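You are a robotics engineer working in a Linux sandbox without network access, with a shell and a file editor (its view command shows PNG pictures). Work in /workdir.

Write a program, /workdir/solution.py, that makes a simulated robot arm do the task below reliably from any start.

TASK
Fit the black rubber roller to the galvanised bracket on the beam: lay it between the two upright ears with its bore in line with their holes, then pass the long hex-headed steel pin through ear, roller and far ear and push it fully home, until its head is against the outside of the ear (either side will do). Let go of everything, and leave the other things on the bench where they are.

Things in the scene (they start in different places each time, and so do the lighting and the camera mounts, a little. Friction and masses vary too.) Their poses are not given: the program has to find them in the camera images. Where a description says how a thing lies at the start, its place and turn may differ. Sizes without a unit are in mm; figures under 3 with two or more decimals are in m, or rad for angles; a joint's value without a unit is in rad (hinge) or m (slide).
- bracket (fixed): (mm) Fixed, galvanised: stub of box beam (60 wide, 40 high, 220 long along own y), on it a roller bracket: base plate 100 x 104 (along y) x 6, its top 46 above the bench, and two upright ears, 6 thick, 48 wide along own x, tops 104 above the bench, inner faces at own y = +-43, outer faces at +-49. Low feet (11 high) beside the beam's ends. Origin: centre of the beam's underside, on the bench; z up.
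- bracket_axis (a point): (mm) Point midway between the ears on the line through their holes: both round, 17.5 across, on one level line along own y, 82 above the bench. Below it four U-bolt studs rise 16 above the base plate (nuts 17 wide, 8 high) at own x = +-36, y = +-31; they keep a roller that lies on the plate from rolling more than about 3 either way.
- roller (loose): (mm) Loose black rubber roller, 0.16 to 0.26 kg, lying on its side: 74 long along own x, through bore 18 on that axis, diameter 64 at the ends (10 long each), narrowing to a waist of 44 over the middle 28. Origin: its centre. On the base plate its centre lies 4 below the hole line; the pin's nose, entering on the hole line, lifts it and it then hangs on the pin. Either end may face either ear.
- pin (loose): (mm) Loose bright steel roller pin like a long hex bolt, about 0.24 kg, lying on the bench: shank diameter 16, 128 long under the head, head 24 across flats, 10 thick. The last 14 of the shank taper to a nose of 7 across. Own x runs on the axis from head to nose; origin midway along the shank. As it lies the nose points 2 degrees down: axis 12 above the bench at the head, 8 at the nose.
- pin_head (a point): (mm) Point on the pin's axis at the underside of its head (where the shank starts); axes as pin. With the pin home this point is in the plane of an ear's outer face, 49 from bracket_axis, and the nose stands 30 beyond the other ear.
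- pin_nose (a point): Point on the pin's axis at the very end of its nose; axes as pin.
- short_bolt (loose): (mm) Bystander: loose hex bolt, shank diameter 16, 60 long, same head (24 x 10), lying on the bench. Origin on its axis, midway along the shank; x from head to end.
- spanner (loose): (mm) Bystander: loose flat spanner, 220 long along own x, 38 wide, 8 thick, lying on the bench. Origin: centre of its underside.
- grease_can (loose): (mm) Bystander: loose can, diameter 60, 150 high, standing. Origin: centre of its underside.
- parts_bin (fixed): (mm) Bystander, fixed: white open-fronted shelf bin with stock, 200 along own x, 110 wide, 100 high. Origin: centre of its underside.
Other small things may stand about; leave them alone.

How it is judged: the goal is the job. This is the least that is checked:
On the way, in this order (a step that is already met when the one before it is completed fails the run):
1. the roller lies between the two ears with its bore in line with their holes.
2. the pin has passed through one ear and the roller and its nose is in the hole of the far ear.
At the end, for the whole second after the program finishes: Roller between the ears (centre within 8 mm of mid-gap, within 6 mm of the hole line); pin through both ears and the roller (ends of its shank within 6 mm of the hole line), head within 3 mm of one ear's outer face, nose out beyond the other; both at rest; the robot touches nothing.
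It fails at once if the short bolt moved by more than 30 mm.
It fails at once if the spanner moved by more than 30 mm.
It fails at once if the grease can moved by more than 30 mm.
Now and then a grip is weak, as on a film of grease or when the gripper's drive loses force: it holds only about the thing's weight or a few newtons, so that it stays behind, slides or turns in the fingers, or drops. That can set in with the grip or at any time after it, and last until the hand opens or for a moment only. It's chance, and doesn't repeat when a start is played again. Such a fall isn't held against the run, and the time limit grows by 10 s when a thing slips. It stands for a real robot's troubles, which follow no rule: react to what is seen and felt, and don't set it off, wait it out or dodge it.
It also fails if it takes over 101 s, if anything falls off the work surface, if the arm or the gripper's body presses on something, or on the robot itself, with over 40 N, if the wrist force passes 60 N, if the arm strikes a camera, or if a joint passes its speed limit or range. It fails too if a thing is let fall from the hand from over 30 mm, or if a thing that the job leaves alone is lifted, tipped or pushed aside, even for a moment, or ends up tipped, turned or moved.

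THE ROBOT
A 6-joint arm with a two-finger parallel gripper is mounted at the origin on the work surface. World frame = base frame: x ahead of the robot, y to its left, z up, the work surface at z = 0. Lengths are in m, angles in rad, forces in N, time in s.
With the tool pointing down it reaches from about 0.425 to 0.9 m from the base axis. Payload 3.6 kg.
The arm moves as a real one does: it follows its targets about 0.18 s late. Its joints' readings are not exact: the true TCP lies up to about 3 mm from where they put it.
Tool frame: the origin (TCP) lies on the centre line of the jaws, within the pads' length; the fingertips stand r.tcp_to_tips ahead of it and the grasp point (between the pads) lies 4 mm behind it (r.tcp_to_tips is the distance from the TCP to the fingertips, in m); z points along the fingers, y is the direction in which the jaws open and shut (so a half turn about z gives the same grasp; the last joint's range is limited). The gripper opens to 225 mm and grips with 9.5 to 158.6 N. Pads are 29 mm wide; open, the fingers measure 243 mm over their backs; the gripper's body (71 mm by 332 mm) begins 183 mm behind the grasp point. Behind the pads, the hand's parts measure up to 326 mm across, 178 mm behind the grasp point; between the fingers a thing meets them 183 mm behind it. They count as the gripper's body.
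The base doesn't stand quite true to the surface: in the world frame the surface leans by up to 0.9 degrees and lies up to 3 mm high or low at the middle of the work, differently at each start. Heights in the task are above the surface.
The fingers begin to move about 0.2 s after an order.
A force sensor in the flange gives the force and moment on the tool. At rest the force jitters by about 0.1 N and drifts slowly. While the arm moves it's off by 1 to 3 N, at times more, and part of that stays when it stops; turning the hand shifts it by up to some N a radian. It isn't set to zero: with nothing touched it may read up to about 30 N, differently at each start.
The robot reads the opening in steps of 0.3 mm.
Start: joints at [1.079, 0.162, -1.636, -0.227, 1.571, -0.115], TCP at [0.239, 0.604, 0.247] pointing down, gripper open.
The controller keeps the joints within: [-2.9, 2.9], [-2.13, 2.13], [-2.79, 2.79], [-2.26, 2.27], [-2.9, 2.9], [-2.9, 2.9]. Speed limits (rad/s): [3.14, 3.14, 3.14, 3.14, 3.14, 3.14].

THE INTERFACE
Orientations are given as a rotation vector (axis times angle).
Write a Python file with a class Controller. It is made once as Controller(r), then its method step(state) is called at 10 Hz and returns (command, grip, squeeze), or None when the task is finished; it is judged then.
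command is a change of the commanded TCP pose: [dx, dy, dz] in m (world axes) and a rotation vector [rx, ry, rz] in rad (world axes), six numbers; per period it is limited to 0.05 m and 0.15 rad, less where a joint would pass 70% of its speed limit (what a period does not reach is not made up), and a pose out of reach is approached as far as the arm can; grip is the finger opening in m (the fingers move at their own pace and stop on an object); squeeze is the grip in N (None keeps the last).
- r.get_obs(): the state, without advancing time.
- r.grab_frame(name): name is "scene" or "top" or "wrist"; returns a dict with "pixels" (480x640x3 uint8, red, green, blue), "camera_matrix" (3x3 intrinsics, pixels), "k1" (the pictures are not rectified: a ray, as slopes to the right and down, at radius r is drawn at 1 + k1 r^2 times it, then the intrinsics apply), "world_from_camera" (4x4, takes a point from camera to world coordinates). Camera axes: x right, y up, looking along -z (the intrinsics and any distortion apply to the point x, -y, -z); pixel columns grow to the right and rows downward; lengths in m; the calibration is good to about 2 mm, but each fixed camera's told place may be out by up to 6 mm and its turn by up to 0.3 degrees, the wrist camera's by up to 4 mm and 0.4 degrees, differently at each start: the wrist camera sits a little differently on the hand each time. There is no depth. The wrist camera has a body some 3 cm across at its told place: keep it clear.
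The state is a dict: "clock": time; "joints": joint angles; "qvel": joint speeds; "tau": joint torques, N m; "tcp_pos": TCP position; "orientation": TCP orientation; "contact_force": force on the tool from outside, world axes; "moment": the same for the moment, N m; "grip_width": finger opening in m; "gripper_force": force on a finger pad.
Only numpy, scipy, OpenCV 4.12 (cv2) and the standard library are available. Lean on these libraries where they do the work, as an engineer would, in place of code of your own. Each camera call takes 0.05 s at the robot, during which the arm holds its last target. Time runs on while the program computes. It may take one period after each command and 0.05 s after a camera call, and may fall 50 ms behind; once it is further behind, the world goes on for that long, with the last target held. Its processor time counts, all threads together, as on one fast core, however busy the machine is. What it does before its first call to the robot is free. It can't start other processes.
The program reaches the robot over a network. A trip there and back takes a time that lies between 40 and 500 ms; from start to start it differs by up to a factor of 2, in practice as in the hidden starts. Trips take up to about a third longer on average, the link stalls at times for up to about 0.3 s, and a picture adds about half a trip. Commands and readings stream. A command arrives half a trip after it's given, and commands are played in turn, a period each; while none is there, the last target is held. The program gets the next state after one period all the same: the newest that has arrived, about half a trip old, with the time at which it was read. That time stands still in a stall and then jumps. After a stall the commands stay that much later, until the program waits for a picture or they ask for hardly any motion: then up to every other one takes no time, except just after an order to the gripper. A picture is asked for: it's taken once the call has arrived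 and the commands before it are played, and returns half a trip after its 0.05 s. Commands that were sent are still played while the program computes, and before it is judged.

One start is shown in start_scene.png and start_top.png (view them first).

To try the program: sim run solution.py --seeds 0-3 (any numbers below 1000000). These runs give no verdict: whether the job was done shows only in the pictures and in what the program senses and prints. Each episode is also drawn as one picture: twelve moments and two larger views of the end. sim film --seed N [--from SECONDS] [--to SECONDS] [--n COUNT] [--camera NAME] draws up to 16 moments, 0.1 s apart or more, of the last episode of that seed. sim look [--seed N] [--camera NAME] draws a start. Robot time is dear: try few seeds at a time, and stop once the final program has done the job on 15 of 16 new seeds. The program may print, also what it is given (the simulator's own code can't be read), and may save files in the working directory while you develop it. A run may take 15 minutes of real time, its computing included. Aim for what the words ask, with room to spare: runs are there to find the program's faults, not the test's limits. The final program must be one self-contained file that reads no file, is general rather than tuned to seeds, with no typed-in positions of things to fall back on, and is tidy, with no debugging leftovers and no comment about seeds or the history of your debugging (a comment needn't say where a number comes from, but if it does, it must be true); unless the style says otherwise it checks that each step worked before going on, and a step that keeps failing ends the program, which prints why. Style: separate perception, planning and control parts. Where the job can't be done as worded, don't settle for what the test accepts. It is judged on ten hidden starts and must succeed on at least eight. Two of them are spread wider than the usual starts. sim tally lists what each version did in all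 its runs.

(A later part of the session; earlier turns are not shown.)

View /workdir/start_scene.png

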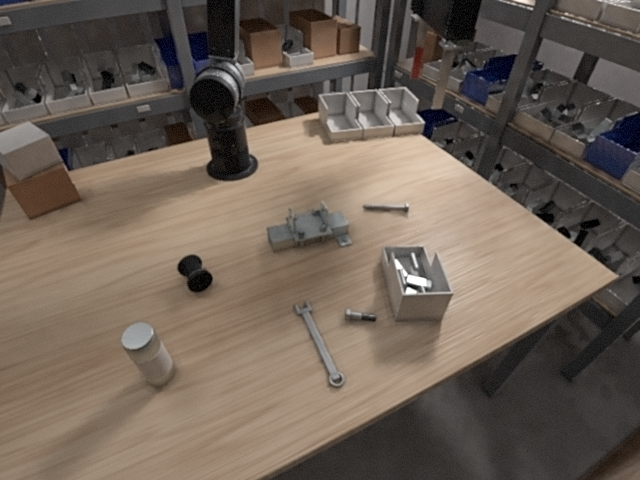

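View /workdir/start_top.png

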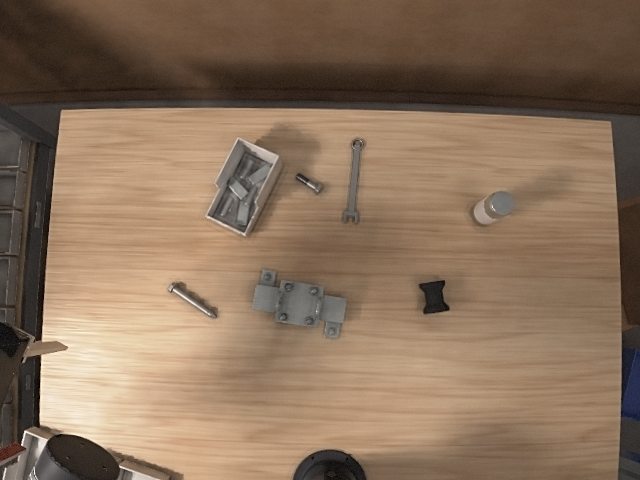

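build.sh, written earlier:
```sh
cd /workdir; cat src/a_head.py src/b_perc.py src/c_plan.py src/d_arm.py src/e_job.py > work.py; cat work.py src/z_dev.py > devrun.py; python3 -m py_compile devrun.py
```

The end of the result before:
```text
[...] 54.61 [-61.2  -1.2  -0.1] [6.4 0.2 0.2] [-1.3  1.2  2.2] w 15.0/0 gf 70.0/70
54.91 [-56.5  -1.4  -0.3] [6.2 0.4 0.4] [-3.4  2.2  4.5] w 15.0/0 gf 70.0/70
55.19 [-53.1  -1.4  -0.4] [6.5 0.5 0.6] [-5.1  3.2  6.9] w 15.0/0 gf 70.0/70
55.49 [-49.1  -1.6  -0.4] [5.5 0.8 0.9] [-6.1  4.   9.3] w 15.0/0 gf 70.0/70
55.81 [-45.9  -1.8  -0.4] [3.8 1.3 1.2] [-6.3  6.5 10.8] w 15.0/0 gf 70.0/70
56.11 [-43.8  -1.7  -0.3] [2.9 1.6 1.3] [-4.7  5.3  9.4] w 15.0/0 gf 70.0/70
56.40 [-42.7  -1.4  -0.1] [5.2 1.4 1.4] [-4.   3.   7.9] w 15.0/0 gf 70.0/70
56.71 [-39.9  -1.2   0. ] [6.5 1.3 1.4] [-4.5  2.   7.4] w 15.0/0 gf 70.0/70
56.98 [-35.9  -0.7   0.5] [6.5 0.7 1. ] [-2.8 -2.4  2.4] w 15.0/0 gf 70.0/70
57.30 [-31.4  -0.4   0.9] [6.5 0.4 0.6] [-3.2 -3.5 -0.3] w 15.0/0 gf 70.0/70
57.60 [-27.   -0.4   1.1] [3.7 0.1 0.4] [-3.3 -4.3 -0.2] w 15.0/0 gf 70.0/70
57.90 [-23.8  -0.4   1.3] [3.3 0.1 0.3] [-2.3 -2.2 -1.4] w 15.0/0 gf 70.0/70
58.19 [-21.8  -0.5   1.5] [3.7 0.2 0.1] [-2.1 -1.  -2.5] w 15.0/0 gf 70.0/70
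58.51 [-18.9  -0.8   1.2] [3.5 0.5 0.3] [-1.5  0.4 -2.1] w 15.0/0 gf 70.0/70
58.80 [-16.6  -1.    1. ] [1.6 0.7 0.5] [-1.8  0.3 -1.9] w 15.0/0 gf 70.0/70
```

```bash
cd /workdir; python3 - <<'E'
s=open('src/d_arm.py').read()
s=s.replace("Their drive locks itself, so freeing it takes force.","It takes force to pull the pads out of the roller's waist.")
s=s.replace('''        """Start the fingers towards an opening. It takes force to pull the pads out of the roller's waist."""''','''        """Start the fingers towards an opening, with force enough to free pads that are wedged."""''')
s=s.replace("def feel(self, direction, distance, speed, threshold, zero=None):","def feel(self, direction, distance, speed_at, threshold):")
s=s.replace("zero = self.resting_force if zero is None else zero","zero = self.resting_force")
s=s.replace('''        the readings are.
''','''        the readings are. speed_at gives the speed for a distance covered.
''')
s=s.replace("            if advance == distance and","            speed = speed_at(advance)\n            if advance == distance and")
s=s.replace('''    def grip(self, width, squeeze):
        """Close on a part of a known width."""''','''    def grip(self, least, most, squeeze):
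        """Close on a part whose width is known to lie between two limits."""''')
s=s.replace("if abs(found - width) > 2.5 * MM:","if not least < found < most:").replace(''', not {width / MM:.0f}")''','''")''')
s=s.replace("at_height(self.target, height), 0.2)","at_height(self.target, height))")
s=s.replace("        self.held_width = found\n","        self.held_width = least\n").replace("self.held_width - 3 * MM","self.held_width")
open('src/d_arm.py','w').write(s)

s=open('src/e_job.py').read()
s=s.replace("ROLLER_SQUEEZE = 25.0","ROLLER_SQUEEZE = 40.0").replace("PIN_OPENING = 42","ROLLER_RELEASE = 74 * MM\nPIN_OPENING = 42")
s=s.replace("arm.grip(ROLLER_WAIST, ","arm.grip(ROLLER_WAIST - 3 * MM, ROLLER_WAIST + 13 * MM, ").replace("arm.grip(SHANK_DIAMETER, ","arm.grip(SHANK_DIAMETER - 3 * MM, SHANK_DIAMETER + 2 * MM, ")
a=s.index("        zero = arm.resting_force"); b=s.index("        self.dbg_touch")
s=s[:a]+'''        touched = yield from arm.feel(-UP, 19 * MM, lambda gone: 6 * MM if gone < 10.5 * MM else 3.5 * MM, 2.5)
'''+s[b:]
s=s.replace('''        yield from arm.open(ROLLER_OPENING)

    def roller_is''','''        yield from arm.open(ROLLER_RELEASE)

    def roller_is''').replace("yield from self.arm.open(ROLLER_OPENING)","yield from self.arm.open(ROLLER_RELEASE)")
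s=s.replace("abs(error[1, 3]) < 4.5 * MM","abs(error[1, 3]) < 7 * MM").replace("fit.support > 0.65 and abs(error","fit.support > 0.55 and abs(error").replace("abs(heading_of(error)) < 0.1)","abs(heading_of(error)) < 0.14)")
s=s.replace("arm.feel(-UP, 11 * MM, 4 * MM, threshold)","arm.feel(-UP, 11 * MM, lambda gone: 4 * MM, threshold)")
# bracket refit
a=s.index("        view = yield from self.look()\n        if self.watched_end == NOSE_X:"); b=s.index("        threshold = 1.8")
s=s[:a]+'''        if self.watched_end == NOSE_X:
            yield from self.remeasure_bracket()
        else:
            yield from arm.settle()
'''+s[b:]
s=s.replace('''    def gauge_nose(self):
        """Correct the bracket's place from close by, and the nose's height by touching the beam with it."""''','''    def remeasure_bracket(self):
        """Place the bracket anew with the hand turned as it will be for threading, so that errors cancel."""
        view = yield from self.look()
        view.hide(PIN, self.arm.measured @ self.pin_in_hand, 3)
        fit = fit_outline(BRACKET, zinc_contrast, self.places["bracket"], [view],
                          (3 * MM, 3 * MM, 0, 0, 0, 0.003), (8, 4, 2, 2))
        self.dbg_bracket = inverse(self.places["bracket"]) @ fit.pose, fit.support
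        if fit.support > 0.6:
            self.places["bracket"] = fit.pose

    def gauge_nose(self):
        """Correct the nose's height in the hand by touching the top of the beam with it."""''')
s=s.replace('''        spot = inspection_spot(self.hole''','''        if self.watched_end == TAIL_X:
            yield from arm.swing(at_height(self.hand_for(pin_at(self.hole, HOME)), CARRY_HEIGHT))
            yield from self.remeasure_bracket()
        spot = inspection_spot(self.hole''')
a=s.index("    def advance_pin"); b=s.index("    def upright_hand")
s=s[:a]+'''    def advance_pin(self, depth, aim=(0.0, 0.0)):
        """Feed the held pin in from a depth until the fingers are at the ear; returns the depth reached.

        aim: how far the pin starts beside and above the hole line, which it closes in on as it goes.
        """
        distance = FULL_GRIP_DEPTH - depth
        axes = self.hole @ turn(y=aim[1] / distance, z=-aim[0] / distance)
        yield from self.arm.settle()
        return depth + (yield from self.arm.slide_in(axes[:3, :3], distance, lambda gone: feed_speed(depth + gone)))

    def enter(self):
        """Thread the pin, its nose aimed a little towards the bore, which lies low and may lie aside."""
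        arm = self.arm
        towards_bore = np.array([np.clip(0.4 * self.roller_offset, -1.5 * MM, 1.5 * MM), -0.7 * MM])
        for nudge in np.array([(0, 0), (0, -2), (2.5, 0), (-2.5, 0), (0, 3)]) * MM:
            aim = towards_bore + nudge
            yield from arm.move(self.hand_for(pin_at(self.hole @ shift(0, *aim), STANDOFF)), 0.1)
            depth = yield from self.advance_pin(STANDOFF, aim)
            if depth > THROUGH_ROLLER_FACE + 15 * MM:
                return
            print(f"The pin was blocked {depth / MM:.0f} mm in; drawing back.")
            yield from arm.move(moved(arm.target, (STANDOFF - depth) * self.hole[:3, 0]), 0.03)
        raise StepFailed("the pin would not enter")

'''+s[b:]
s=s.replace("self.advance_pin(depth - 6 * MM, FULL_GRIP_DEPTH)","self.advance_pin(depth - 6 * MM)")
s=s.replace('''        stop = yield from arm.feel(self.hole[:3, 0], -start - PAD_HALF_WIDTH, 16 * MM, 12)''','''        stop = yield from arm.feel(self.hole[:3, 0], HOME + 9 * MM - start, lambda gone: feed_speed(start + gone), 12)''')
s=s.replace('''            start = depth - HOME - HEAD_THICKNESS - PAD_HALF_WIDTH - allowance
            yield from arm.move(self.upright_hand(start, -PUSH_DROP), 0.15)''','''            start = depth - allowance
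            yield from arm.move(self.upright_hand(start - PUSHER_BEHIND_NOSE, -PUSH_DROP), 0.15)''')
s=s.replace('''        if stop is None:
            return None
        yield from arm.settle()
        return HOME + HEAD_THICKNESS + PAD_HALF_WIDTH + (inverse(self.hole) @ stop)[0, 3]''','''        return None if stop is None else (inverse(self.hole) @ stop)[0, 3] + PUSHER_BEHIND_NOSE''')
s=s.replace('''        yield from arm.move(moved(arm.target, -10 * MM * self.hole[:3, 0]), 0.08)
        arm.preset(ROLLER_OPENING)
        yield from arm.rise(0.14)
        yield from arm.move(at_height(self.upright_hand(EAR_OUTER, 0), 0.14))
''','''        yield from arm.move(moved(arm.target, -14 * MM * self.hole[:3, 0]), 0.08)
        arm.preset(ROLLER_RELEASE)
        yield from arm.rise(0.14)
        yield from arm.move(at_height(self.upright_hand(EAR_OUTER - 30 * MM, 0), 0.14))
''')
s=s.replace('''                raise StepFailed("the pin is not in the bracket")''','''                yield from self.arm.move(moved(self.arm.target, -14 * MM * self.hole[:3, 0]), 0.08)
                raise StepFailed("the pin is not in the bracket")''')
open('src/e_job.py','w').write(s)
s=open('src/c_plan.py').read()
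s=s.replace("SAG = ","PUSHER_BEHIND_NOSE = SHANK_LENGTH + HEAD_THICKNESS + PAD_HALF_WIDTH\nSAG = ")
s=s.replace("def roller_seat",'''def feed_speed(depth):
    """How fast the pin goes in: slowly where its nose or head may run into a face."""
    if depth > HOME - 4 * MM:
        return 7 * MM
    if depth < THROUGH_ROLLER_FACE or FAR_EAR - 3 * MM < depth < FAR_EAR + 8 * MM:
        return 9 * MM
    return 16 * MM


def roller_seat''')
open('src/c_plan.py','w').write(s)
E
sh build.sh && sim run devrun.py --seeds 5-10 | grep -v dbg_locate
```

```text
seed 5: ran (71.9 s, 1.65 s of it while the program computed)
  peaks (forces smoothed over 0.04 s; joint_speed as a share of its limit): {'wrist_N': 15.8, 'joint_speed': 0.4}
  printed:
    side 1 {1: (0.0, 0, 0), -1: (0.0, 0, 0)} {'bracket': [661.52, 38.78, 0.0, 0.0, 0.0, 170.95], 'roller': [403.59, 374.95, 32.0, 0.0, 0.0, 40.7], 'spanner': [761.68, -143.25, 0.0, 0.0, 0.0, 3.1], 'pin': [515.88, -323.64, 10.0, 0.0, 1.9, -163.03]}
    measure_bracket 0.0-6.7 peak 4N 
        dbg_rnow [[-0.09, -0.15, 0.0, 0.0, 0.0, 0.05], 1.0]
    pick_roller 6.7-15.8 peak 6N 
        dbg_touch [0.0, 0.35, -0.15, -0.02, 0.03, 0.01]
    lay_roller 15.8-23.4 peak 12N 
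        dbg_seat [[-0.26, 2.03, 0.0, 0.0, 0.0, -0.39], 0.873]
        dbg_tail 0.0
        dbg_end -0.001
    pick_pin 25.1-37.6 peak 8N 
        dbg_end 0.0005
    bring_pin 37.6-45.5 peak 8N 
        dbg_bracket [[0.25, 0.33, -0.0, -0.0, 0.0, -0.01], 0.9966]
        dbg_nose 0.0009
    gauge_nose 45.5-49.0 peak 3N 
    advance_pin 49.6-60.4 peak 16N 0.0961
    push_head 60.4-67.6 peak 11N 0.1276
    drive_pin_home 60.4-67.6 peak 11N 
        dbg_seat [[3.09, -0.85, 0.0, 0.0, 0.0, -0.36], 0.8824]
    Done: the pin is home through both ears and the roller.
    data/r_660_37.pkl
seed 6: ran (96.54 s, 1.76 s of it while the program computed)
  peaks (forces smoothed over 0.04 s; joint_speed as a share of its limit): {'wrist_N': 19.81, 'joint_speed': 0.47}
  printed:
    side 1 {1: (0.0, 0, 0), -1: (0.0, 0, 0)} {'bracket': [658.65, -126.92, 0.0, 0.0, 0.0, 175.09], 'roller': [640.17, 265.11, 32.0, 0.0, 0.0, 103.1], 'spanner': [679.74, 42.59, 0.0, 0.0, 0.0, 1.44], 'pin': [554.15, -277.88, 10.0, -0.0, 1.9, -55.49]}
    measure_bracket 0.0-7.2 peak 11N 
        dbg_rnow [[0.2, -0.11, 0.0, 0.0, 0.0, -0.04], 0.995]
    pick_roller 7.2-18.6 peak 11N 
        dbg_touch [0.65, -0.42, 0.15, 0.02, 0.02, 0.05]
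    lay_roller 18.6-28.2 peak 14N 
        dbg_seat [[-1.04, -3.17, 0.0, 0.0, 0.0, -0.12], 0.8594]
        dbg_tail 0.001
        dbg_end 0.0018
    pick_pin 30.0-39.2 peak 4N 
        dbg_end -0.0042
    bring_pin 39.2-44.3 peak 9N Attempt 1 to fit the pin failed at 44.3 s: the pin has shifted in the fingers.
    recover_pin 44.3-53.9 peak 22N 
        dbg_tail 0.0008
        dbg_end 0.0008
    pick_pin 53.9-62.4 peak 5N 
        dbg_end 0.0015
    bring_pin 62.4-68.5 peak 9N 
        dbg_bracket [[2.49, -0.38, -0.0, -0.0, 0.0, -0.06], 0.9934]
        dbg_nose -0.0001
    gauge_nose 68.5-72.5 peak 3N 
    advance_pin 73.1-84.4 peak 6N 0.0962
    push_head 84.4-92.0 peak 9N 0.1281
    drive_pin_home 84.4-92.0 peak 9N 
        dbg_seat [[4.0, -1.5, 0.0, 0.0, 0.0, -0.14], 0.9286]
    Done: the pin is home through both ears and the roller.
    data/r_655_125.pkl
seed 7: ran (110.56 s, 2.3 s of it while the program computed)
  peaks (forces smoothed over 0.04 s; joint_speed as a share of its limit): {'wrist_N': 29.61, 'joint_speed': 0.59}
  printed:
    side 1 {1: (0.0, 0, 0), -1: (7.3, 0, 0)} {'bracket': [630.11, -52.14, 0.0, 0.0, 0.0, 168.76], 'roller': [480.08, -432.17, 32.0, 0.0, 0.0, 166.38], 'spanner': [813.53, -154.99, 0.0, 0.0, 0.0, 151.42], 'pin': [470.09, 428.85, 10.0, 0.0, 1.9, -23.6]}
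    measure_bracket 0.0-7.4 peak 9N 
        dbg_rnow [[-0.12, 0.15, 0.0, -0.0, 0.0, -0.02], 0.9951]
    pick_roller 7.4-17.0 peak 6N 
        dbg_touch [-0.19, -0.17, 1.09, 0.02, -0.05, 0.0]
    lay_roller 17.0-24.5 peak 14N 
        dbg_seat [[-0.6, -2.46, 0.0, 0.0, 0.0, -0.29], 0.9688]
        dbg_tail -0.0002
    pick_pin 26.2-34.8 peak 7N Attempt 1 to fit the pin failed at 34.8 s: the part fell from the fingers.
    find_again 34.8-38.0 peak 3N 
    recover_pin 34.8-38.0 peak 3N 
        dbg_tail 0.0
        dbg_end 0.0
    pick_pin 38.0-46.0 peak 4N 
        dbg_end -0.0012
    bring_pin 46.0-52.5 peak 6N 
        dbg_bracket [[3.02, 0.03, 0.0, 0.0, 0.0, 0.12], 0.99]
    gauge_nose 52.5-58.5 peak 12N Attempt 2 to fit the pin failed at 58.5 s: the pin's nose did not touch the beam.
    recover_pin 58.5-68.6 peak 22N 
        dbg_tail 0.0
        dbg_end 0.0
    pick_pin 68.6-77.2 peak 9N 
        dbg_end 0.002
    bring_pin 77.2-83.5 peak 6N 
        dbg_bracket [[0.11, -0.11, -0.0, 0.0, 0.0, 0.01], 0.9901]
        dbg_nose -0.0017
    gauge_nose 83.5-87.7 peak 4N 
    advance_pin 88.3-98.8 peak 8N 0.0961
    data/r_626_50.pkl
    push_head 98.8-106.2 peak 13N 0.1275
    drive_pin_home 98.8-106.2 peak 13N 
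        dbg_seat [[3.1, -1.27, 0.0, 0.0, 0.0, 0.04], 0.9242]
    Done: the pin is home through both ears and the roller.
seed 8: ran (69.75 s, 1.73 s of it while the program computed)
  peaks (forces smoothed over 0.04 s; joint_speed as a share of its limit): {'wrist_N': 19.55, 'joint_speed': 0.39}
  printed:
    side -1 {1: (0.0, 0, 0), -1: (0.0, 0, 0)} {'bracket': [436.52, 166.43, 0.0, 0.0, 0.0, 11.49], 'roller': [510.73, 351.41, 32.0, 0.0, 0.0, 113.64], 'spanner': [787.26, -109.72, 0.0, 0.0, 0.0, 13.41], 'pin': [562.76, -406.44, 10.0, 0.0, 1.9, -133.04]}
    measure_bracket 0.0-6.3 peak 7N 
        dbg_rnow [[0.1, -0.05, 0.0, -0.0, 0.0, -0.05], 0.9272]
    pick_roller 6.3-14.5 peak 6N 
        dbg_touch [-0.5, 0.11, 0.22, 0.02, 0.09, -0.01]
    lay_roller 14.5-24.2 peak 15N 
        dbg_seat [[-1.97, -3.73, 0.0, 0.0, 0.0, 0.24], 0.9844]
        dbg_tail 0.0015
        dbg_end 0.0018
    pick_pin 26.1-35.9 peak 7N 
        dbg_end 0.0028
    bring_pin 35.9-43.7 peak 13N 
        dbg_bracket [[-1.0, 0.25, 0.0, 0.0, 0.0, -0.16], 0.9703]
        dbg_nose -0.0009
    gauge_nose 43.7-47.6 peak 4N 
    advance_pin 48.2-58.2 peak 4N 0.096
    push_head 58.2-65.2 peak 8N 0.1275
    drive_pin_home 58.2-65.2 peak 8N 
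        dbg_seat [[2.76, -1.16, 0.0, 0.0, 0.0, 0.16], 1.0]
    Done: the pin is home through both ears and the roller.
    data/r_432_166.pkl
seed 9: ran (84.78 s, 1.95 s of it while the program computed)
  peaks (forces smoothed over 0.04 s; joint_speed as a share of its limit): {'wrist_N': 16.89, 'joint_speed': 0.39}
  printed:
    side -1 {1: (0.0, 0, 0), -1: (0.0, 0, 0)} {'bracket': [633.9, 45.0, 0.0, 0.0, 0.0, 10.84], 'roller': [407.31, 256.28, 32.0, 0.0, 0.0, 59.67], 'spanner': [813.17, -170.5, 0.0, 0.0, 0.0, 140.86], 'pin': [358.65, -371.69, 10.0, 0.0, 1.9, 147.78]}
    measure_bracket 0.0-7.0 peak 7N 
        dbg_rnow [[-0.36, -0.05, 0.0, -0.0, 0.0, -0.05], 0.9078]
    pick_roller 7.0-17.3 peak 8N 
        dbg_touch [0.17, -0.33, 0.85, 0.02, 0.02, 0.0]
    lay_roller 17.3-25.9 peak 14N 
        dbg_seat [[-2.5, -2.9, -0.0, 0.0, 0.0, 0.85], 0.7619]
        dbg_tail 0.0008
    pick_pin 27.7-37.5 peak 8N Attempt 1 to fit the pin failed at 37.5 s: the part fell from the fingers.
    find_again 37.5-40.8 peak 2N 
    recover_pin 37.5-40.8 peak 2N 
        dbg_tail 0.0005
        dbg_end -0.0007
    pick_pin 40.8-48.5 peak 4N 
        dbg_end 0.0008
    bring_pin 48.5-57.6 peak 8N 
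        dbg_bracket [[-2.33, 2.0, 0.0, 0.0, 0.0, 0.1], 0.9832]
        dbg_nose -0.0005
    gauge_nose 57.6-61.9 peak 3N 
    advance_pin 62.5-73.5 peak 6N 0.096
    push_head 73.5-80.4 peak 6N 0.1273
    drive_pin_home 73.5-80.4 peak 6N 
        dbg_seat [[3.18, -1.04, 0.0, 0.0, 0.0, -0.16], 0.8182]
    Done: the pin is home through both ears and the roller.
    data/r_623_41.pkl
seed 10: ran (67.98 s, 1.46 s of it while the program computed)
  peaks (forces smoothed over 0.04 s; joint_speed as a share of its limit): {'wrist_N': 17.22, 'joint_speed': 0.4}
  printed:
    side -1 {1: (0.0, 0, 0), -1: (0.0, 0, 0)} {'bracket': [578.57, 0.29, 0.0, 0.0, 0.0, 165.57], 'roller': [393.34, -360.05, 32.0, 0.0, 0.0, 137.93], 'spanner': [772.13, -127.19, 0.0, 0.0, 0.0, 175.79], 'pin': [445.59, 321.02, 10.0, 0.0, 1.9, 166.84]}
    measure_bracket 0.0-6.6 peak 4N 
        dbg_rnow [[0.02, -0.02, 0.0, 0.0, 0.0, 0.04], 1.0]
    pick_roller 6.6-16.0 peak 7N 
        dbg_touch [0.42, 0.41, -1.67, 0.0, -0.0, -0.06]
    lay_roller 16.0-23.3 peak 15N 
        dbg_seat [[3.0, -2.47, 0.0, -0.0, 0.0, 0.42], 0.875]
        dbg_tail -0.0002
        dbg_end -0.0007
    pick_pin 25.1-34.5 peak 5N 
        dbg_end -0.0002
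    bring_pin 34.5-42.9 peak 7N 
        dbg_bracket [[-2.49, 0.28, 0.0, 0.0, 0.0, -0.02], 0.99]
        dbg_nose 0.0008
    gauge_nose 42.9-46.4 peak 3N 
    advance_pin 47.0-57.0 peak 7N 0.0962
    push_head 57.0-63.8 peak 8N 0.1283
    drive_pin_home 57.0-63.8 peak 8N 
        dbg_seat [[5.18, -1.42, 0.0, 0.0, 0.0, -1.21], 1.0]
    Done: the pin is home through both ears and the roller.
    data/r_578_1.pkl
seed 5 drawn, picture: /workdir/pics/film_23_5.png
seed 6 drawn, picture: /workdir/pics/film_23_6.png
seed 7 drawn, picture: /workdir/pics/film_23_7.png
seed 8 drawn, picture: /workdir/pics/film_23_8.png
seed 9 drawn, picture: /workdir/pics/film_23_9.png
seed 10 drawn, picture: /workdir/pics/film_23_10.png
6 run
```

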